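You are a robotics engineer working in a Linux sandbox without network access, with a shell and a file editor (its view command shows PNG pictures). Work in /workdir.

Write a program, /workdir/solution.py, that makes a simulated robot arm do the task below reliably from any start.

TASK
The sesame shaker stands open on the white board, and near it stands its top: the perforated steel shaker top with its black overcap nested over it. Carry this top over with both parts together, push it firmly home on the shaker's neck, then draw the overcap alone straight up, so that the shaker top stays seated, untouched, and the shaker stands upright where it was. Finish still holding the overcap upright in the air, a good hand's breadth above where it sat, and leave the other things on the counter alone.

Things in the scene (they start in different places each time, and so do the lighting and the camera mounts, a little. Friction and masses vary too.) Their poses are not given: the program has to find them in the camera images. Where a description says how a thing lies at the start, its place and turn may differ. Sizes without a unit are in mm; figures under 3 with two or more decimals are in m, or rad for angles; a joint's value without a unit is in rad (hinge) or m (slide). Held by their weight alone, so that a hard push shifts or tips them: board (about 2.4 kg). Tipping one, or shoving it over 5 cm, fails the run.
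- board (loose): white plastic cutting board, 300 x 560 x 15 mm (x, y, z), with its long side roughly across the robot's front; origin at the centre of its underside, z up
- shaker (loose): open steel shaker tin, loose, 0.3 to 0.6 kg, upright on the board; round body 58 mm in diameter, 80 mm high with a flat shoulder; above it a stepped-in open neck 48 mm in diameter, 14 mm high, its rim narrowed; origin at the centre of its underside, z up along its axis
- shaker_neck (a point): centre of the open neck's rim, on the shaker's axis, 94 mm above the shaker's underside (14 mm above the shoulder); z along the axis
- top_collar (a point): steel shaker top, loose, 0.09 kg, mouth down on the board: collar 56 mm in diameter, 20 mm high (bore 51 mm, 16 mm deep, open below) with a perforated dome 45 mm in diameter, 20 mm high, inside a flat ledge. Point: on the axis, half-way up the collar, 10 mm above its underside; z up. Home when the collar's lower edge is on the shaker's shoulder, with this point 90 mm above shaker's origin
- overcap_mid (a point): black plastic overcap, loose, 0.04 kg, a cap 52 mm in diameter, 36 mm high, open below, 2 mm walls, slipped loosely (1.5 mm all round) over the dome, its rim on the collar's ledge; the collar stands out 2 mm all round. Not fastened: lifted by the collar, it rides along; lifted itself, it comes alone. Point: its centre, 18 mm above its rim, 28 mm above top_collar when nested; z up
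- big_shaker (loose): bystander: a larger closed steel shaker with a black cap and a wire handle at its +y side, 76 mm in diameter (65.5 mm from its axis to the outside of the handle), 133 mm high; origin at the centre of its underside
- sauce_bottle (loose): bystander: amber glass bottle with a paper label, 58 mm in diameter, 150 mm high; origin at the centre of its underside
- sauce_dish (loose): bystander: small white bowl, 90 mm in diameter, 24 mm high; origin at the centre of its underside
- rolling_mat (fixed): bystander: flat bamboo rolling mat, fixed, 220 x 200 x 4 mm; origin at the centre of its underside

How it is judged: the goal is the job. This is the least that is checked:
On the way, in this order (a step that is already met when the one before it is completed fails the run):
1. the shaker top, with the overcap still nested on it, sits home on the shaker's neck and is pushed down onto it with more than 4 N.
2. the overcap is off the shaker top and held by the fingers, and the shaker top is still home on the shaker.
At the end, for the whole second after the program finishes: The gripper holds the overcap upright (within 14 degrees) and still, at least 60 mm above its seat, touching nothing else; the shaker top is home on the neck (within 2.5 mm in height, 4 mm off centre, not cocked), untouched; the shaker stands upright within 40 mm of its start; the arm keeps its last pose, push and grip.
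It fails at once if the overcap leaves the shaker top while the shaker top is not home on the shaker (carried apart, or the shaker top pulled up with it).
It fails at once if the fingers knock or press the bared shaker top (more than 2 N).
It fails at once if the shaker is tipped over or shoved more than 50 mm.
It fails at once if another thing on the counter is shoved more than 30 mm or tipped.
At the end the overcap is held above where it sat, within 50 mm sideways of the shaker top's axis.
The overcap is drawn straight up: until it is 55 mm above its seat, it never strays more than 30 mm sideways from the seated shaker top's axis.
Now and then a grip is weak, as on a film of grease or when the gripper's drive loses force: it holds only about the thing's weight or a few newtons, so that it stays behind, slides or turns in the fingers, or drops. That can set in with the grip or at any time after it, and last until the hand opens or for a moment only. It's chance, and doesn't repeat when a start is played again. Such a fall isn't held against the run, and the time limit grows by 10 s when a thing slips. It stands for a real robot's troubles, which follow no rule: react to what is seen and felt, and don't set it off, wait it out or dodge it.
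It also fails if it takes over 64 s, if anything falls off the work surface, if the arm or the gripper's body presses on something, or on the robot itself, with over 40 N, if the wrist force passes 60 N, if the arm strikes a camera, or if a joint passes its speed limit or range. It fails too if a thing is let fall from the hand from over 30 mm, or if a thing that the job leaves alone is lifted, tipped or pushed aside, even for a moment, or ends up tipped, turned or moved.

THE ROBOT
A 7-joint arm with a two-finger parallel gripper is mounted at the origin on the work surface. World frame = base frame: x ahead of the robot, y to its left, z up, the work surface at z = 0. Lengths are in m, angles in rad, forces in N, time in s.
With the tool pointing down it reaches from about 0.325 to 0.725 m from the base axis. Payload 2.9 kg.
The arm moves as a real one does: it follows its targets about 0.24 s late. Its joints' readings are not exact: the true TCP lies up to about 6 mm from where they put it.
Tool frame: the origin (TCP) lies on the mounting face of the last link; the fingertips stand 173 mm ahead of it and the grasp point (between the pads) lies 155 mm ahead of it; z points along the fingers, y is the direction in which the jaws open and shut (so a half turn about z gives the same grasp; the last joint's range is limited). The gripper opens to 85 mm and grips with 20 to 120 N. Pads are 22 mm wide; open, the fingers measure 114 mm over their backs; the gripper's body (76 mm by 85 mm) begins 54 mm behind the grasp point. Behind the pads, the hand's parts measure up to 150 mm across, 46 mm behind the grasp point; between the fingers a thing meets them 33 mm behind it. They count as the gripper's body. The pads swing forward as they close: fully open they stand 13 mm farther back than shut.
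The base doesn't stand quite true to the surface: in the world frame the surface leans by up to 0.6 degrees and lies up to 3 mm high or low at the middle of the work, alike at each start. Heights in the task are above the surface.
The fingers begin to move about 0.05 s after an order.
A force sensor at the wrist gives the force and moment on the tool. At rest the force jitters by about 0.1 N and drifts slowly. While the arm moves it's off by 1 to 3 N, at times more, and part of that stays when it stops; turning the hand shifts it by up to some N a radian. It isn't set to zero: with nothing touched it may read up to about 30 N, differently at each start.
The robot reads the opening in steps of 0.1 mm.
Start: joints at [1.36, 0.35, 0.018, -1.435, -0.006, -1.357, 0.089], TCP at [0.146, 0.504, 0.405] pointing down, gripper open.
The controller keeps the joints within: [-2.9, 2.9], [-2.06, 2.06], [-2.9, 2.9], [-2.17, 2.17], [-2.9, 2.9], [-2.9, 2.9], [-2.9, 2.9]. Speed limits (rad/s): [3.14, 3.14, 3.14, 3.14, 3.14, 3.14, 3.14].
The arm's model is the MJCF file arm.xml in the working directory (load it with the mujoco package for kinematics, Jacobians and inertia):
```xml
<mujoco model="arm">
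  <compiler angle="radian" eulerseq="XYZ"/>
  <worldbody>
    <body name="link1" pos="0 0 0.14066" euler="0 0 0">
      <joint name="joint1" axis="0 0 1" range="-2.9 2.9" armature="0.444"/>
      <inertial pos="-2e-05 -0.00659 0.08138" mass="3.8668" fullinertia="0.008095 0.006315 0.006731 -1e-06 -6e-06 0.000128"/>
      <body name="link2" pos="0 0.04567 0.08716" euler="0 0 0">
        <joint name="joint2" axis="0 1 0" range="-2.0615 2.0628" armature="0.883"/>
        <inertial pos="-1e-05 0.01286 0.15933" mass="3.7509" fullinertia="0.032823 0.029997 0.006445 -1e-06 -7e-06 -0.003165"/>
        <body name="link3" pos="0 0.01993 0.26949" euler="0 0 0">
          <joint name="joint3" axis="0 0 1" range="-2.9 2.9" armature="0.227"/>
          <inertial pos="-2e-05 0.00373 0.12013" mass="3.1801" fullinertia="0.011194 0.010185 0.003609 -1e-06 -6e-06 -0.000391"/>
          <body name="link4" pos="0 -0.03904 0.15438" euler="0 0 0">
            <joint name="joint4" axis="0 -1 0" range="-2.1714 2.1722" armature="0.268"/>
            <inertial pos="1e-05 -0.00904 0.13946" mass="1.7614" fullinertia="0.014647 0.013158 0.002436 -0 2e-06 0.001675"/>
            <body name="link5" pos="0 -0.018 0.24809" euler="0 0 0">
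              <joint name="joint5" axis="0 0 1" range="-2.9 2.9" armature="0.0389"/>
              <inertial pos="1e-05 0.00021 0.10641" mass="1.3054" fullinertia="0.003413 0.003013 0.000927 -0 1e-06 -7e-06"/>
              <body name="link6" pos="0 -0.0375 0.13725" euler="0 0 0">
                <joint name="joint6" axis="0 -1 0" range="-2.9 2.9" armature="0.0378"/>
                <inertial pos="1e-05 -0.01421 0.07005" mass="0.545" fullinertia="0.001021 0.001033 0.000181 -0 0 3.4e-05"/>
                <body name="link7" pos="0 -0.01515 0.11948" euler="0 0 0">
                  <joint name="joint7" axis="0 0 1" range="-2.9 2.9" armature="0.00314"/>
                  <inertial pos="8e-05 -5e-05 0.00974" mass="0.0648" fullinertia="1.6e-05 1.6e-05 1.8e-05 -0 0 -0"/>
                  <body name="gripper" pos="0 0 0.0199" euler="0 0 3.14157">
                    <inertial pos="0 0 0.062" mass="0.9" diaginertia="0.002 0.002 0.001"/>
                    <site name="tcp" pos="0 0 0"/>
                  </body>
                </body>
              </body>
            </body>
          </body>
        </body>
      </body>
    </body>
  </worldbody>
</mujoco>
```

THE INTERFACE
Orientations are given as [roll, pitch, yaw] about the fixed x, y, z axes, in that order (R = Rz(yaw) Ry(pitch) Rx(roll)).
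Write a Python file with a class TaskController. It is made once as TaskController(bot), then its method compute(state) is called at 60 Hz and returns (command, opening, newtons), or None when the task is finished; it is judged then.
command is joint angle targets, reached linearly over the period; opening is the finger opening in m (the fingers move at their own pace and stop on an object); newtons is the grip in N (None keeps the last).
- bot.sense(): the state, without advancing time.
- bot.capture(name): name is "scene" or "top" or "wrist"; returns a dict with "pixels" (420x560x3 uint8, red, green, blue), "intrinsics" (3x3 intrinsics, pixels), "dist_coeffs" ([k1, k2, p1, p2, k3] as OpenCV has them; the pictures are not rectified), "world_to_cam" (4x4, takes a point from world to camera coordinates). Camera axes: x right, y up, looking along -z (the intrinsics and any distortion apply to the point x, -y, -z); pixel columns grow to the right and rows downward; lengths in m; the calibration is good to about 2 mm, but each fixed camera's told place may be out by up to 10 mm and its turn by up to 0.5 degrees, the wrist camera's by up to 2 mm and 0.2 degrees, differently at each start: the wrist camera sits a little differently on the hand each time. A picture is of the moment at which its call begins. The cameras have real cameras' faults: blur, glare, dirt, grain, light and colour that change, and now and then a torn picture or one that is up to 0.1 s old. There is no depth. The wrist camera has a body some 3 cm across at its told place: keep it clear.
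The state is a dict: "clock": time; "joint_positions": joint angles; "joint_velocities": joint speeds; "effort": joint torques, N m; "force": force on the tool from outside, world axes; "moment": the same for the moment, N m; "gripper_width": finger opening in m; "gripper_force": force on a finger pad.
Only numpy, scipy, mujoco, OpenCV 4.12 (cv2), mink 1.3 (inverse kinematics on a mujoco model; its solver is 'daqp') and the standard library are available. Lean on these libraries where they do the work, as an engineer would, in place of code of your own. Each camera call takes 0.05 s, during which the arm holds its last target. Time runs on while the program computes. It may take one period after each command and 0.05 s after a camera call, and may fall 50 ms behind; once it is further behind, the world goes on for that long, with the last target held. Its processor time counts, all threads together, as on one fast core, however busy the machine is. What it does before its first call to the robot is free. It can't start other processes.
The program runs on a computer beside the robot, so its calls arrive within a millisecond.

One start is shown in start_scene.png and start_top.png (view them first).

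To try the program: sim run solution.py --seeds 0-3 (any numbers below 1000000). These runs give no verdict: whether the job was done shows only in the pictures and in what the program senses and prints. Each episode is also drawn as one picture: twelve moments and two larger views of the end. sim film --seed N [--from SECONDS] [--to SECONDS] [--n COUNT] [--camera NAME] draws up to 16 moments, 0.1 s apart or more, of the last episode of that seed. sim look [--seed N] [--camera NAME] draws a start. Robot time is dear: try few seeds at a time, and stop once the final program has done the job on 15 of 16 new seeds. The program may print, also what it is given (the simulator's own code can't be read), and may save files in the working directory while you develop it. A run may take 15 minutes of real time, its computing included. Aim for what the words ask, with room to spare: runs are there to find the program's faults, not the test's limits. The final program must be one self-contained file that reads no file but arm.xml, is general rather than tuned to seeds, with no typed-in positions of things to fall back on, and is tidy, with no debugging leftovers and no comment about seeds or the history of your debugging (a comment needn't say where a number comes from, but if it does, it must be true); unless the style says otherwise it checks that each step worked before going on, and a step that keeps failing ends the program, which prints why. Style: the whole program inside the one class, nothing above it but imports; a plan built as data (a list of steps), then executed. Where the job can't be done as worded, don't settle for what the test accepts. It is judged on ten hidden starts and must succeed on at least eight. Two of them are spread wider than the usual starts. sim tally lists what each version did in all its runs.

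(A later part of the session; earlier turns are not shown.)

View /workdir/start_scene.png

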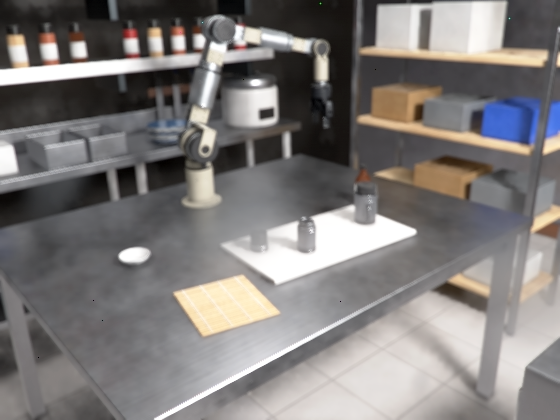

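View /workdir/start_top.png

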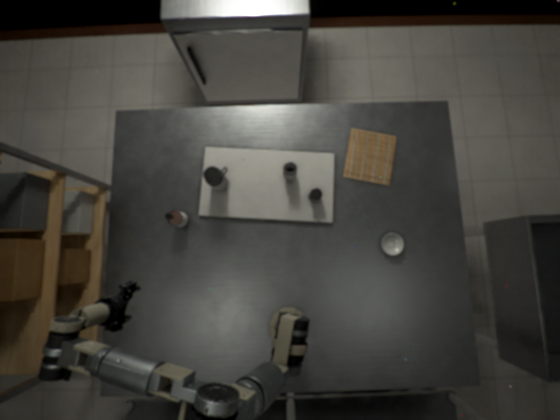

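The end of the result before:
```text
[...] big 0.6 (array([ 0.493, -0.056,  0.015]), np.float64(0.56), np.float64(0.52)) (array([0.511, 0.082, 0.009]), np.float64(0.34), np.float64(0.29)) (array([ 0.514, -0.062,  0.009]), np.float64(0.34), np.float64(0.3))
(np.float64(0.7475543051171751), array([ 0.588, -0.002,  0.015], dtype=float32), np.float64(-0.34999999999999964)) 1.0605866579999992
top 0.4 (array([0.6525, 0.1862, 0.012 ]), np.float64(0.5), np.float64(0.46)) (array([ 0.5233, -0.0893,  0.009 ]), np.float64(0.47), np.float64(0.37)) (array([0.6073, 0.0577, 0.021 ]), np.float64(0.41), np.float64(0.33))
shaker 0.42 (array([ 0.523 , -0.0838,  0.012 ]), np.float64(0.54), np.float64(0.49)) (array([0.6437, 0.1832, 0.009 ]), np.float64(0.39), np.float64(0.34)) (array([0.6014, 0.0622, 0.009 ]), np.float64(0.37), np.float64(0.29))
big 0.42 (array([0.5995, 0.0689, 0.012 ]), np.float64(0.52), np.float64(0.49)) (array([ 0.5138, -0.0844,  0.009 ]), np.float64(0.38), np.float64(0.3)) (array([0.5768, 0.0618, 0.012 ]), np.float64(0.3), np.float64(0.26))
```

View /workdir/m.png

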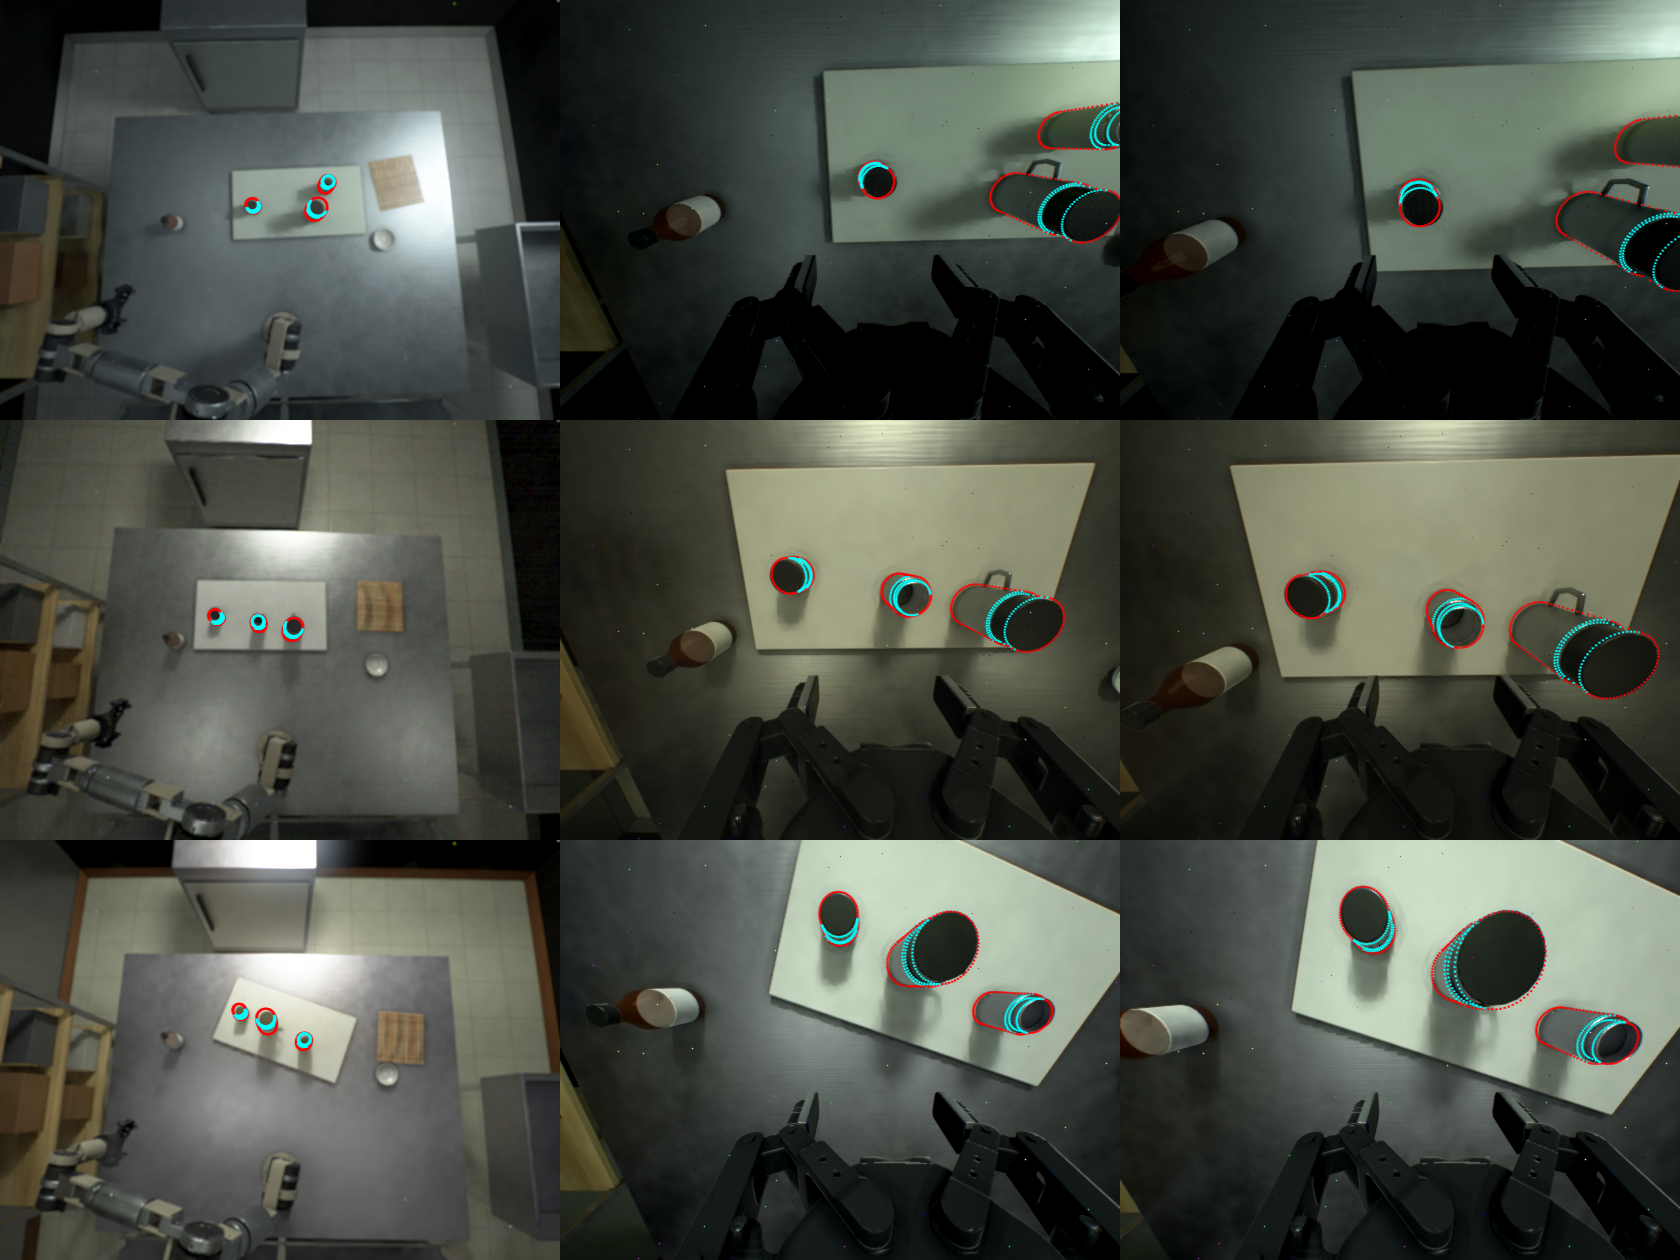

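```bash
cd /workdir; python -c "import matplotlib; print(matplotlib.__version__)"; python -c "
import numpy as np,pickle,glob
np.set_printoptions(precision=1,suppress=True,linewidth=200)
sh,log=pickle.load(open(sorted(glob.glob('data/a_*'))[0],'rb'))
for st,q,p in log[100::5]:
    print('%.2f'%st['clock'],(st['joint_positions']-q)*1e3,st['force'])
"
```

```text
1.77 [110.3 -51.9  -8.8 -66.7  -1.2  18.  -36.7] [-3.6 -6.2 -2. ]
1.85 [ 81.7 -44.9  -7.8 -57.2  -1.1  15.5 -29.9] [-2.  -5.5  0.2]
1.93 [ 54.8 -35.9  -7.7 -44.9  -1.1  12.  -22.2] [-1.4 -5.5 -2.9]
2.02 [ 31.9 -26.6  -7.8 -31.9  -1.2   8.3 -14.7] [-3.3 -6.3 -2.9]
2.10 [ 15.9 -17.4  -7.7 -19.7  -1.1   5.   -8.6] [-3.  -5.9 -2.6]
2.18 [  7.  -10.5  -6.3 -11.4  -1.1   2.8  -4.6] [-2.7 -5.6 -2.9]
2.27 [ 2.9 -6.1 -1.1 -6.4 -1.1  1.5 -2.4] [-2.6 -6.1 -2.2]
2.35 [ 4.9 -3.3  2.3 -3.6  0.3  1.6 -1.2] [-3.3 -5.4 -2.4]
2.43 [ 7.7 -1.9  2.3 -2.   0.2  0.9 -0.6] [-3.5 -5.9 -2.6]
2.52 [ 7.8 -1.1  2.4 -1.1  0.3  0.6 -0.3] [-3.5 -5.2 -2.2]
2.60 [ 4.5 -0.6  2.2 -0.6  0.2  0.3 -0.1] [-3.5 -5.4 -2.5]
2.68 [ 0.9 -0.3  2.2 -0.4  0.2  0.2 -0.1] [-3.2 -5.9 -2.3]
2.82 [-3.7  0.3  2.2  0.4  0.2 -0.   1. ] [-3.6 -5.7 -2.1]
2.90 [ 2.5  2.8  1.6  3.7  0.2 -0.9  7.8] [-3.5 -5.2 -2.6]
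2.98 [19.1  8.5  1.5 11.2  0.2 -2.7 23.6] [-3.6 -5.4 -2.6]
3.07 [45.5 17.4  1.3 22.8  0.2 -5.4 46. ] [-3.6 -5.6 -2.6]
3.15 [81.4 27.5  1.4 35.2  0.6 -6.5 74.3] [-3.5 -3.7 -2.4]
3.23 [111.9  32.6   0.6  40.1   0.5  -9.6 105.5] [-2.6 -5.1 -3.7]
3.32 [142.1  32.2   0.6  39.7   0.6  -9.5 136.1] [-3.6 -4.7 -3.4]
3.40 [168.4  27.3   0.5  33.6   0.6  -8.1 162.4] [-2.8 -5.7 -2.6]
3.48 [187.4  17.9   0.5  21.8   0.5  -5.5 180.8] [-2.7 -5.1 -3.3]
3.57 [196.3   5.8   0.4   6.5   0.5  -2.2 188.9] [-4.7 -5.5 -4.6]
3.65 [193.6  -6.5   0.4  -9.1   0.5   1.2 185.5] [-2.9 -5.3 -4.8]
3.73 [179.4 -17.6   0.4 -23.6   0.5   4.5 170.8] [-2.6 -4.9 -3.4]
3.82 [153.2 -27.4  -0.  -36.2   0.5   6.9 146.6] [-2.4 -5.7 -3. ]
3.90 [118.9 -29.3  -3.9 -38.3   0.3   9.8 117.4] [-4.5 -6.5 -3.8]
3.98 [ 85.4 -26.2  -9.1 -33.7   0.2   9.5  85.5] [-4.3 -6.4 -3.2]
4.07 [ 54.6 -19.8  -7.5 -25.6   0.4   7.8  54. ] [-3.  -5.2 -2.4]
4.15 [ 29.2 -13.4  -7.8 -17.2   0.3   5.6  29.4] [-3.  -6.6 -2.2]
4.23 [ 13.9  -8.3  -8.2 -10.3   0.4   3.5  14.9] [-3.1 -6.5 -2.9]
4.32 [ 6.2 -4.9 -6.4 -5.9  0.4  2.1  6.8] [-3.1 -6.1 -2.7]
4.40 [ 2.7 -2.9 -0.2 -3.4  0.4  1.3  2.8] [-3.7 -5.9 -1.9]
4.48 [ 5.5 -1.5  2.7 -2.   0.4  1.3  0.8] [-3.6 -5.8 -2.3]
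4.57 [ 7.9 -0.9  2.7 -1.1  0.5  0.6  0. ] [-3.1 -5.5 -2.6]
4.65 [ 7.5 -0.5  2.7 -0.6  0.5  0.4 -0.3] [-2.8 -5.9 -2.4]
4.73 [ 4.3 -0.3  2.7 -0.4  0.5  0.2 -0.3] [-3.1 -5.6 -2.3]
4.87 [-3.4 -0.9  2.7  1.4  0.5 -2.2 -1.3] [-3.  -5.4 -2.6]
4.95 [-11.7  -5.1   1.1   9.8   0.4 -15.2  -6.4] [-3.9 -6.4 -2.8]
5.03 [-21.1 -13.8   1.4  26.1   0.5 -41.3 -16.5] [-3.5 -5.5 -2.4]
5.12 [-31.6 -25.    0.6  45.6   0.3 -69.8 -26.4] [-3.3 -6.3 -1.6]
5.20 [-37.9 -34.6   0.4  54.2   0.4 -86.4 -33.6] [-3.8 -5.9 -1.8]
5.28 [-38.2 -38.6   0.5  52.3   0.4 -89.7 -35.3] [-4.  -6.4 -3. ]
5.37 [-32.7 -35.    0.5  43.7   0.5 -78.4 -30.8] [-3.6 -6.2 -2.9]
5.45 [-23.2 -25.    0.6  30.9   0.5 -56.4 -22. ] [-2.7 -5.5 -3.2]
5.53 [-13.9 -14.5   0.6  18.7   0.5 -33.9 -13.1] [-2.8 -5.6 -2.5]
5.62 [ -7.5  -7.6   0.6  10.5   0.5 -18.9  -7.2] [-3.5 -4.9 -3. ]
5.70 [ -3.9  -4.    0.6   5.8   0.5 -10.1  -3.8] [-3.5 -5.7 -3.1]
5.78 [-2.  -2.1  0.6  3.2  0.5 -5.3 -2. ] [-3.2 -5.5 -2.8]
5.87 [-1.1 -1.2  0.6  1.8  0.5 -2.8 -1. ] [-3.1 -5.7 -2.5]
5.95 [-0.8 -0.7  0.   1.1  0.4 -1.5 -0.5] [-3.6 -5.7 -2.7]
6.03 [-0.5 -0.4 -0.2  0.6  0.4 -0.8 -0.3] [-3.5 -5.9 -2.3]
6.17 [-0.3 -0.2 -0.2  0.3  0.4 -0.3 -0.2] [-3.4 -5.8 -2.5]
6.25 [-3.8  0.8 -0.2  1.5  0.4 -0.6 -3.7] [-3.4 -5.6 -2.4]
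6.33 [-16.2   4.1  -0.2   6.    0.4  -1.8 -16. ] [-3.6 -5.7 -2.6]
6.42 [-38.7  10.   -0.3  13.2   0.4  -3.8 -38.1] [-3.4 -5.9 -2.1]
6.50 [-68.6  17.6  -0.4  20.7   0.3  -5.9 -67.5] [-3.1 -6.9 -2.9]
6.58 [-101.3   24.    -0.4   24.9    0.3   -6.9  -99.8] [-3.8 -6.5 -2.5]
6.67 [-131.6   23.5   -0.4   24.4    0.3   -6.8 -129.8] [-3.9 -7.3 -1.9]
6.75 [-155.1   18.5   -0.4   17.8    0.3   -4.9 -152.7] [-2.7 -6.5 -2. ]
6.83 [-167.7   10.2   -0.3    6.5    0.4   -1.7 -164.9] [-3.8 -5.7 -5.2]
6.92 [-167.7    0.8   -0.3   -6.4    0.4    1.9 -164.4] [-5.2 -5.  -3.2]
7.00 [-155.1   -7.3   -0.2  -17.8    0.5    5.6 -151.4] [-3.9 -6.  -2.9]
7.08 [-131.4  -14.4   -0.1  -27.7    0.5   10.4 -127.9] [-3.3 -5.2 -1.9]
7.17 [-97.2 -18.   -0.2 -31.1   0.4  11.7 -97.2] [-4.4 -4.1 -2.6]
7.25 [-60.6 -15.8   0.3 -26.8   0.8  13.6 -65.4] [-3.3 -4.  -3. ]
7.33 [-33.5 -11.2  -0.1 -20.3   0.5  11.5 -36.6] [-3.7 -6.  -2.2]
7.42 [-14.2  -7.3  -0.  -13.6   0.5   8.1 -19. ] [-3.3 -5.4 -2.6]
7.50 [-5.4 -4.4 -0.  -8.4  0.5  5.2 -9. ] [-3.4 -5.4 -2. ]
7.58 [-2.1 -2.5 -0.2 -5.   0.5  3.4 -3.8] [-3.5 -5.8 -2.5]
7.67 [-0.9 -1.4 -0.2 -3.   0.5  2.2 -1.3] [-3.3 -6.1 -2.6]
7.75 [-0.8 -0.8 -0.2 -1.8  0.5  1.5 -0.2] [-3.3 -6.  -2.3]
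7.83 [-1.  -0.4 -0.2 -1.1  0.5  1.   0.2] [-3.4 -5.7 -2.4]
7.92 [-1.4 -0.2 -0.2 -0.7  0.5  0.7  0.3] [-3.5 -5.8 -2.5]
Traceback (most recent call last):
  File "<string>", line 1, in <module>
    import matplotlib; print(matplotlib.__version__)
    ^^^^^^^^^^^^^^^^^
ModuleNotFoundError: No module named 'matplotlib'
```

```bash
cd /workdir; cat > solution.py <<'E'
import itertools

import cv2
import mink
import mujoco
import numpy as np
from scipy.optimize import least_squares
from scipy.spatial.transform import Rotation


class TaskController:
    """Seats the capped shaker top on its shaker, then draws the overcap off."""

    RATE = 60
    BOARD_HALF = np.array([0.150, 0.280])
    BOARD_TOP = 0.015
    SHAPES = {
        "top": [(0.028, 0.0, 0.020), (0.026, 0.020, 0.056)],
        "shaker": [(0.029, 0.0, 0.080), (0.0235, 0.080, 0.094)],
        "big_shaker": [(0.038, 0.0, 0.098), (0.0345, 0.098, 0.133)],
    }
    UP = np.array([0.0, 0.0, 1.0])
    OPEN = 0.085

    def __init__(self, bot):
        self.bot = bot
        model = mujoco.MjModel.from_xml_path("arm.xml")
        self.data = mujoco.MjData(model)
        self.config = mink.Configuration(model)
        self.tool_task = mink.FrameTask("tcp", "site", 1.0, 0.5, lm_damping=1e-3)
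        self.elbow_task = mink.PostureTask(model, cost=0.02 * np.eye(7)[2])
        self.elbow_task.set_target(np.zeros(7))
        self.limits = [mink.ConfigurationLimit(model)]
        self.opening, self.newtons = self.OPEN, None
        self.where = {}
        self.runner = self.execute()

    def compute(self, state):
        self.state = state
        try:
            next(self.runner)
        except StopIteration:
            return None
        return self.config.q, self.opening, self.newtons

    def note(self, *a):
        pass

    def execute(self):
        self.config.update(self.state["joint_positions"])
        p, R = self.tool()
        self.pose = np.r_[p, np.arctan2(R[1, 0], R[0, 0])]
        self.find_board()
        yield from self.survey()
        yield from self.measure("shaker")
        yield from self.measure("top")
        top = self.where["top"]
        yaw = self.pose[3]
        yield from self.move(top + self.UP * 0.180, yaw, 0.1)
        yield from self.settle()
        self.look(); 
        self.opening, self.newtons = 0.0535, 50
        yield from self.wait(1.0)
        self.note("grip", self.state["gripper_width"], self.state["gripper_force"])
        v = self.look()
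        self.note("in hand", self.fit([v], "top", top, (0.003, 0.003, 0.0003)), top)
        p, R = self.tool()
        held = R.T @ (self.fit([v], "top", top, (0.003, 0.003, 0.0003))[0] - p)
        self.note("held", held)
        sh = self.where["shaker"]
        yield from self.move(np.r_[self.pose[:2], 0.345], yaw)
        yield from self.settle()
        v = self.look(); p, R = self.tool()
        self.note("held", R.T @ (self.fit([v], "top", p + R @ held, (0.003, 0.003, 0.0003))[0] - p))
        yaw = self.yaws["shaker"]
        R = Rotation.from_euler("xyz", [np.pi, 0, yaw]).as_matrix()
        home = sh + self.UP * 0.08 - R @ held
        yield from self.move(np.r_[home[:2], 0.345], yaw)
        yield from self.move(home + self.UP * 0.022, yaw)
        yield from self.settle()
        v = self.look()
        self.note("shaker from hover", self.fit([v], "shaker", sh, (0.003, 0.003, 0.0003)), sh)
        f0 = self.state["force"].copy()
        for i in range(400):
            f = self.state["force"] - f0
            if f[2] > 10: break
            self.pose[2] -= 0.008 / 60
            yield from self.track()
            if i % 6 == 0: self.note("push", (self.tool()[0] - home) * 1e3, (self.pose[2] - home[2]) * 1e3, f)
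        for i in range(6):
            yield from self.wait(0.1)
            self.note("hold", (self.tool()[0] - home) * 1e3, self.state["force"] - f0)
        self.look()
        self.pose[2] = self.tool()[0][2]
        yield from self.track()
        yield from self.wait(0.4)
        self.opening = 0.075
        yield from self.wait(0.5)
        yield from self.move(self.pose[:3] + self.UP * 0.018, yaw)
        yield from self.settle()
        self.look()
        self.opening, self.newtons = 0.048, 30
        yield from self.wait(0.8)
        self.note("grip", self.state["gripper_width"], self.state["gripper_force"])
        self.look()
        yield from self.move(self.pose[:3] + self.UP * 0.03, yaw, 0.04)
        yield from self.settle()
        self.look()
        yield from self.move(self.pose[:3] + self.UP * 0.07, yaw)
        yield from self.settle()
        self.look()

    def find_board(self):
        view = self.look("top")
        corners = np.array([[1, -1, 0], [1, 1, 0], [-1, 1, 0], [-1, -1, 0]]) * np.r_[self.BOARD_HALF, 0]
        sides = np.roll(corners, -1, 0) - corners
        points = np.concatenate([corners + u * sides for u in np.linspace(0.05, 0.95, 8)])
        tangents = np.tile(sides, (8, 1))
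        grid = self.grid(np.arange(0.3, 0.8, 0.012), np.arange(-0.35, 0.35, 0.012), [self.BOARD_TOP])
        best = 0.0
        for turn in Rotation.from_euler("z", np.arange(-0.9, 0.91, 0.05)[:, None]):
            scores = -self.edge_match(view, grid[:, None] + turn.apply(points), turn.apply(tangents)).mean(1)
            if scores.max() > best:
                best, self.board, self.board_turn = scores.max(), grid[scores.argmax()], turn
        self.note("board", best, self.board, self.board_turn.as_rotvec())

    def survey(self):
        views = []
        for along in (0.10, -0.10):
            spot = self.board + self.board_turn.apply([-0.08, along, 0.0])
            yield from self.move(np.r_[spot[:2], 0.42], self.board_turn.as_rotvec()[2], 0.45)
            yield from self.wait(0.45)
            views.append(self.look())
        names = ("top", "shaker", "big_shaker")
        found = [self.search(views, name) for name in names]
        self.note(found)
        apart = [trio for trio in itertools.product(*found)
                 if all(np.linalg.norm(a[0] - b[0]) > 0.05 for a, b in itertools.combinations(trio, 2))]
        trio = max(apart, key=lambda trio: sum(support for _, support in trio))
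        self.where = {name: place for name, (place, _) in zip(names, trio)}
        self.yaws = {name: self.clear_yaw(name) for name in names[:2]}
        self.note(self.where, self.yaws)

    def measure(self, name):
        place, yaw = self.where[name], self.yaws[name]
        ahead = np.array([np.cos(yaw), np.sin(yaw), 0.0])
        yield from self.move(np.r_[self.pose[:2], max(self.pose[2], 0.345)], self.pose[3])
        views = []
        for spot in (np.r_[(place - 0.06 * ahead)[:2], 0.345], place + self.UP * (self.SHAPES[name][-1][2] + 0.18)):
            if views and name == "top":
                yield from self.move(np.r_[place[:2], 0.33], yaw)
            yield from self.move(spot, yaw)
            yield from self.settle()
            views.append(self.look())
        self.where[name], support = self.fit(views, name, place)
        self.note(name, place, self.where[name], support, [self.fit([v], name, self.where[name]) for v in views])

    def clear_yaw(self, name):
        place = self.where[name]
        others = [(p[:2], 0.055 if n == "big_shaker" else 0.03) for n, p in self.where.items() if n != name]
        local = self.board_turn.inv().apply(place - self.board)
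        for axis, sign in itertools.product((0, 1), (1, -1)):
            beyond = local.copy()
            beyond[axis] = sign * (self.BOARD_HALF[axis] + 0.03)
            others.append(((self.board + self.board_turn.apply(beyond))[:2], 0.02))
        turns = np.linspace(-2.2, 2.2, 89)
        yaws = np.arctan2(place[1], place[0]) + turns
        room = np.full(len(yaws), 0.04)
        for centre, radius in others:
            dx, dy = centre - place[:2]
            x, y = dx * np.cos(yaws) + dy * np.sin(yaws), dy * np.cos(yaws) - dx * np.sin(yaws)
            fingers = np.hypot(x, np.maximum(np.abs(y) - 0.057, 0)) - 0.02
            camera = np.hypot(x - 0.084, y - 0.021) - 0.02
            room = np.minimum(room, np.minimum(fingers, camera) - radius)
        return yaws[np.argmax(room - 0.004 * np.abs(turns))]

    def tool(self):
        self.data.qpos[:] = self.state["joint_positions"]
        mujoco.mj_kinematics(self.config.model, self.data)
        site = self.data.site("tcp")
        return site.xpos.copy(), site.xmat.reshape(3, 3).copy()

    def track(self):
        turn = mink.SO3.from_rpy_radians(np.pi, 0.0, self.pose[3])
        self.tool_task.set_target(mink.SE3.from_rotation_and_translation(turn, self.pose[:3]))
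        for _ in range(2):
            step = mink.solve_ik(self.config, [self.tool_task, self.elbow_task], 1.0, "daqp", 1e-6, limits=self.limits)
            self.config.integrate_inplace(step, 1.0)
        yield

    def move(self, place, yaw, speed=0.25):
        start, change = self.pose.copy(), np.r_[place, yaw] - self.pose
        length = np.linalg.norm(change[:3])
        seconds = max(length / speed, 2.0 * np.sqrt(length), abs(change[3]) / 1.1)
        for u in np.linspace(0, 1, int(seconds * self.RATE) + 2)[1:]:
            self.pose = start + change * u ** 3 * (10 - 15 * u + 6 * u * u)
            yield from self.track()

    def wait(self, seconds):
        for _ in range(round(seconds * self.RATE)):
            yield

    def settle(self):
        yield from self.wait(0.6)

    @staticmethod
    def grid(xs, ys, zs):
        return np.stack(np.meshgrid(xs, ys, zs), -1).reshape(-1, 3)

    def look(self, camera="wrist"):
        shot = self.bot.capture(camera)
        grey = cv2.cvtColor(shot["pixels"], cv2.COLOR_RGB2GRAY)
        median = cv2.medianBlur(grey, 3)
        grey = np.where(cv2.absdiff(grey, median) > 25, median, grey).astype(np.float32)
        lens, to_camera = np.array(shot["intrinsics"]), np.array(shot["world_to_cam"])
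        if np.any(shot["dist_coeffs"]):
            grey = cv2.undistort(grey, lens, np.array(shot["dist_coeffs"]))
        view = {"grey": grey, "eye": np.linalg.inv(to_camera)[:3, 3],
                "projection": lens @ np.diag([1, -1, -1]) @ to_camera[:3],
                "free": np.ones(grey.shape, np.float32)}
        if camera == "wrist":
            self.mask_hand(view)
        return view

    def mask_hand(self, view):
        p, R = self.tool()
        half = self.state["gripper_width"] / 2
        tip = self.fingertips(2 * half)
        for side in (1, -1):
            pad = self.grid((-0.013, 0.013), (half - 0.002, half + 0.016), (tip - 0.045, tip + 0.002))
            links = np.r_[self.grid((-0.021, 0.021), (half - 0.001, half + 0.034), [tip - 0.038]),
                          self.grid((-0.021, 0.021), (0.003, 0.06), [0.07])]
            palm = self.grid((-0.038, 0.038), (0.0, 0.045), (0.04, 0.082))
            for part in (pad, links, palm):
                pixels = self.project(view, p + (part * (1, side, 1)) @ R.T)
                cv2.fillConvexPoly(view["free"], cv2.convexHull(pixels.round().astype(np.int32)), 0.0)

    @staticmethod
    def fingertips(width):
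        return 0.173 - 0.013 * (width / 0.085) ** 2.7

    @staticmethod
    def project(view, points):
        h = points @ view["projection"][:, :3].T + view["projection"][:, 3]
        return h[..., :2] / np.maximum(h[..., 2:], 1e-3)

    def project_edges(self, view, points, tangents):
        pixels = self.project(view, points)
        along = self.project(view, points + 1e-3 * tangents) - pixels
        along /= np.linalg.norm(along, axis=-1, keepdims=True) + 1e-9
        return pixels, along[..., ::-1] * (-1, 1)

    @staticmethod
    def sample(image, pixels):
        return cv2.remap(image, pixels.astype(np.float32), None, cv2.INTER_LINEAR)

    @staticmethod
    def gradient(view, blur):
        if blur not in view:
            smooth = cv2.GaussianBlur(view["grey"], (0, 0), blur)
            slopes = np.dstack([cv2.Sobel(smooth, -1, 1, 0), cv2.Sobel(smooth, -1, 0, 1)]) / 8
            view[blur] = slopes * (view["free"] / (cv2.blur(smooth, (9, 9)) + 15))[..., None]
        return view[blur]

    def edge_match(self, view, points, tangents):
        pixels, normals = self.project_edges(view, points, tangents)
        slopes = self.sample(self.gradient(view, 2.0), pixels)
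        return (slopes * normals).sum(-1) / (np.linalg.norm(slopes, axis=-1) + 0.012)

    def outline(self, name, eyes, count):
        shape = self.SHAPES[name]
        bearing = np.arctan2(eyes[:, 1], eyes[:, 0])[:, None]
        distance = np.hypot(eyes[:, 0], eyes[:, 1])[:, None]
        ring = (np.arange(count) + 0.5) * 2 * np.pi / count - np.pi
        pieces = []
        for radius, low, high in shape:
            flank = np.arccos(np.minimum(radius / distance, 1))
            near = np.abs(ring) < flank
            angle = bearing + ring
            around = (-np.sin(angle), np.cos(angle), 0.0)
            pieces.append((radius, angle, low, *around, low == 0, near))
            pieces.append((radius, angle, high, *around, ~near, True))
            heights = np.linspace(low, high, int((high - low) * count / (12 * radius)) + 3)[1:-1]
            for side in (1, -1):
                pieces.append((radius, bearing + side * flank, heights, 0.0, 0.0, side, True, distance > 1.3 * radius))
        radius, angle, z, tx, ty, tz, outer, seen = (
            np.concatenate(column, 1) for column in zip(*(np.broadcast_arrays(*piece) for piece in pieces)))
        x, y = radius * np.cos(angle), radius * np.sin(angle)
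        dx, dy, dz = eyes[:, :1] - x, eyes[:, 1:2] - y, eyes[:, 2:] - z
        closest = -(x * dx + y * dy) / (dx * dx + dy * dy + 1e-12)
        for radius, low, high in shape:
            t = np.clip(closest, (low - z) / dz, (high - z) / dz)
            crosses = np.hypot(x + t * dx, y + t * dy) < radius - 3e-4
            seen &= ~(crosses & (t > 1e-4))
            outer &= ~(crosses & (t < -1e-4))
        return np.stack([x, y, z], -1), np.stack([tx, ty, tz], -1), outer, seen

    def search(self, views, name):
        xs, ys = (np.arange(-half + 0.01, half, 0.007) for half in self.BOARD_HALF)
        places = self.board + self.board_turn.apply(self.grid(xs, ys, [0.0]))
        scores = np.zeros(len(places))
        for view in views:
            points, tangents, outer, seen = self.outline(name, view["eye"] - places, 16)
            match = self.edge_match(view, points + places[:, None], tangents)
            scores += (np.where(outer, match, 0.5 * np.abs(match)) * seen).sum(1) / seen.sum(1)
        found = []
        for _ in range(4):
            place = places[scores.argmax()]
            scores[np.linalg.norm(places - place, axis=1) < 0.03] = -np.inf
            found.append(self.fit(views, name, place, (0.01, 0.01, 0.003)))
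        return found

    def fit(self, views, name, guess, spread=(0.01, 0.01, 0.01), reaches=(5, 3, 2)):
        place = guess
        for reach in reaches:
            edges = [self.find_edges(view, name, place, reach) for view in views]

            def misfit(p):
                return np.concatenate([weight * ((self.project(view, points + p) - pixels) * normals).sum(1)
                                       for view, (points, pixels, normals, weight) in zip(views, edges)])

            place = least_squares(lambda p: np.r_[misfit(p), (p - guess) / spread], place,
                                  loss="soft_l1", f_scale=0.3, x_scale=1e-3, ftol=1e-4).x
        weights = np.concatenate([edge[3] for edge in edges])
        good = (weights > 0.12) & (np.abs(misfit(place)) < weights)
        return place, good.sum() / max(len(good), 30)

    def find_edges(self, view, name, place, reach):
        points, tangents, outer, seen = (a[0] for a in self.outline(name, (view["eye"] - place)[None], 64))
        pixels, normals = self.project_edges(view, points + place, tangents)
        offsets = np.arange(-reach, reach + 0.01, 0.25)
        lines = pixels[:, None] + offsets[:, None] * normals[:, None]
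        seen &= self.sample(view["free"], lines).min(1) > 0.99
        slope = (self.sample(self.gradient(view, 0.7), lines) * normals[:, None]).sum(-1)
        slope = np.where(outer[:, None], slope, np.abs(slope))
        peak = slope.max(1, keepdims=True)
        crest = np.maximum(slope - 0.7 * peak, 0) * (np.abs(offsets - offsets[slope.argmax(1)][:, None]) <= 1.25)
        shift = (crest * offsets).sum(1) / (crest.sum(1) + 1e-9)
        strength = np.maximum(peak[:, 0], 0) * (np.abs(shift) < reach - 0.5)
        weight = strength / (strength + 0.03) * np.where(outer, 1.0, 0.4)
        return points[seen], (pixels + shift[:, None] * normals)[seen], normals[seen], weight[seen]
E
cat > dev/hook.py <<'E'


import pickle as _pk, uuid as _uu
_Base = TaskController
class _Bot:
    def __init__(s, bot, o): s.bot, s.o = bot, o
    def sense(s): return s.bot.sense()
    def capture(s, n):
        c = s.bot.capture(n); d = dict(c); d['name'] = n; d['st'] = s.o.state; s.o.shots.append(d); return c
class TaskController(_Base):
    def __init__(s, bot):
        np.set_printoptions(precision=4, suppress=True, linewidth=220, legacy='1.25')
        s.shots, s.log, s.fits, s.id = [], [], [], _uu.uuid4().hex[:6]
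        super().__init__(_Bot(bot, s))
    def note(s, *a): print('%.2f' % s.state['clock'], *a)
    def save(s):
        _pk.dump((s.shots, s.log), open('data/r_%s.pkl' % s.id, 'wb')); print('saved', s.id)
    def compute(s, st):
        try: r = super().compute(st)
        except Exception: s.save(); raise
        if r is None: s.save()
        else: s.log.append((st, s.pose.copy(), s.tool()[0], s.opening))
        return r
E
cat > dev/go.sh <<'E'
cd /workdir; cat solution.py ${2:-} dev/hook.py > dev/run.py; sim run dev/run.py --seeds $1 | grep -v "drawn, picture"
E
cat > dev/off.py <<'E'
import sys,pickle,glob,numpy as np,cv2,time
sys.path.insert(0,'/workdir')
from solution import TaskController
np.set_printoptions(precision=4,suppress=True,linewidth=220,legacy='1.25')
class B:
    def capture(s,n): return s.c
b=B(); C=TaskController(b)
def view(c):
    b.c=c; C.state=c['st']; v=C.look(c['name']); v['c']=c; return v
def load(i): return pickle.load(open(glob.glob('/workdir/data/*%s*'%i)[0],'rb'))
def pic(v,items=(),box=None,sc=3):
    im=v['c']['pixels'][:,:,::-1].copy(); im=(255*(im/255.)**.7).astype(np.uint8)
    im=cv2.resize(im,None,fx=sc,fy=sc,interpolation=cv2.INTER_CUBIC)
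    cs,_=cv2.findContours(cv2.resize((v['free']<.5).astype(np.uint8),None,fx=sc,fy=sc,interpolation=0),cv2.RETR_LIST,1); cv2.drawContours(im,cs,-1,(0,160,0),1)
    for n,p in items:
        P,T,S,V=C.outline(n,(v['eye']-p)[None],64)
        for a,s in zip(C.project(v,P[V]+p),S[V]): cv2.circle(im,tuple(np.round(((a+.5)*sc-.5)*16).astype(int).tolist()),12,(0,0,255) if s else (255,255,0),-1,cv2.LINE_AA,4)
    if box: x,y,w,h=[k*sc for k in box]; im=im[y:y+h,x:x+w]
    cv2.putText(im,'%.1f'%v['c']['st']['clock'],(5,20),0,.6,(0,255,255),2)
    return im
def sheet(ims,n):
    ims=ims+[0*ims[0]]*(-len(ims)%n)
    cv2.imwrite('/workdir/m.png',np.vstack([np.hstack(ims[i:i+n]) for i in range(0,len(ims),n)]))
E
cat > dev/t1.py <<'E'
from off import *
C.note=print
ims=[]
for f in sorted(glob.glob('data/a_*')):
    sh,log=pickle.load(open(f,'rb')); b.c=sh[0]; C.state=sh[0]['st']; t=time.process_time(); C.find_board(); print(time.process_time()-t)
    V=[view(c) for c in sh[2:4]]; it=[]
    for n in ('top','shaker','big_shaker'):
        t=time.process_time(); r=C.search(V,n); print(n,r,time.process_time()-t); it.append((n,max(r,key=lambda x:x[1])[0]))
    ims.append(pic(V[0],it,sc=2))
sheet(ims[1:],2)
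E
OMP_NUM_THREADS=1 python dev/t1.py
```

View /workdir/m.png

```text
board 0.7150249649905975 [ 0.528 -0.062  0.015] [0. 0. 0.]
0.629241323
top [(array([0.5075, 0.1227, 0.0121]), 0.651685393258427), (array([ 0.5849, -0.1791,  0.0132]), 0.38), (array([ 0.577 , -0.1326,  0.0132]), 0.31386861313868614), (array([ 0.5675, -0.1015,  0.0075]), 0.2841726618705036)] 0.5610313420000002
shaker [(array([0.5104, 0.1242, 0.011 ]), 0.22037914691943128), (array([ 0.5876, -0.189 ,  0.011 ]), 0.48863636363636365), (array([ 0.4751, -0.1225,  0.0173]), 0.41037735849056606), (array([ 0.5753, -0.1094,  0.0169]), 0.25449101796407186)] 0.32484643400000013
big_shaker [(array([ 0.4779, -0.1328,  0.0144]), 0.5225464190981433), (array([ 0.5713, -0.1188,  0.0082]), 0.23735408560311283), (array([ 0.5965, -0.1936,  0.0135]), 0.36470588235294116), (array([0.508 , 0.1465, 0.0163]), 0.23404255319148937)] 0.2557476200000002
board 0.8301679283533916 [0.564 0.082 0.015] [0. 0. 0.]
0.5154718850000002
top [(array([0.5457, 0.2655, 0.0116]), 0.46944444444444444), (array([0.5146, 0.0729, 0.0167]), 0.3708791208791209), (array([0.5207, 0.1014, 0.0185]), 0.29329608938547486), (array([0.5453, 0.2877, 0.0153]), 0.3162393162393162)] 0.2840054759999999
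shaker [(array([0.5194, 0.0851, 0.014 ]), 0.5285714285714286), (array([0.5481, 0.256 , 0.0053]), 0.32914572864321606), (array([ 0.4877, -0.0323,  0.0174]), 0.2318840579710145), (array([ 0.4784, -0.0669,  0.0143]), 0.2607655502392344)] 0.2588371380000001
big_shaker [(array([ 0.4922, -0.0565,  0.0144]), 0.4740932642487047), (array([0.5095, 0.0934, 0.0148]), 0.2421875), (array([0.5326, 0.2666, 0.0137]), 0.19727891156462585), (array([ 0.483 , -0.083 ,  0.0206]), 0.211340206185567)] 0.24934716899999998
board 0.7615499630271536 [ 0.588 -0.002  0.015] [ 0.    0.   -0.35]
0.5010729070000002
top [(array([0.6522, 0.1864, 0.0114]), 0.4861111111111111), (array([ 0.5155, -0.0842,  0.016 ]), 0.34375), (array([0.6085, 0.0581, 0.0197]), 0.3434065934065934), (array([0.5793, 0.0572, 0.0108]), 0.36813186813186816)] 0.24975693599999982
shaker [(array([ 0.524 , -0.0855,  0.0127]), 0.4904306220095694), (array([0.5964, 0.0445, 0.0211]), 0.24879227053140096), (array([0.6418, 0.1856, 0.007 ]), 0.28672985781990523), (array([0.5883, 0.0763, 0.0147]), 0.2571428571428571)] 0.26077207300000005
big_shaker [(array([0.6003, 0.0689, 0.0117]), 0.4378238341968912), (array([ 0.5142, -0.0826,  0.0169]), 0.24338624338624337), (array([0.6035, 0.0405, 0.0181]), 0.16153846153846155), (array([0.645 , 0.1912, 0.014 ]), 0.182370820668693)] 0.24273570099999997
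```

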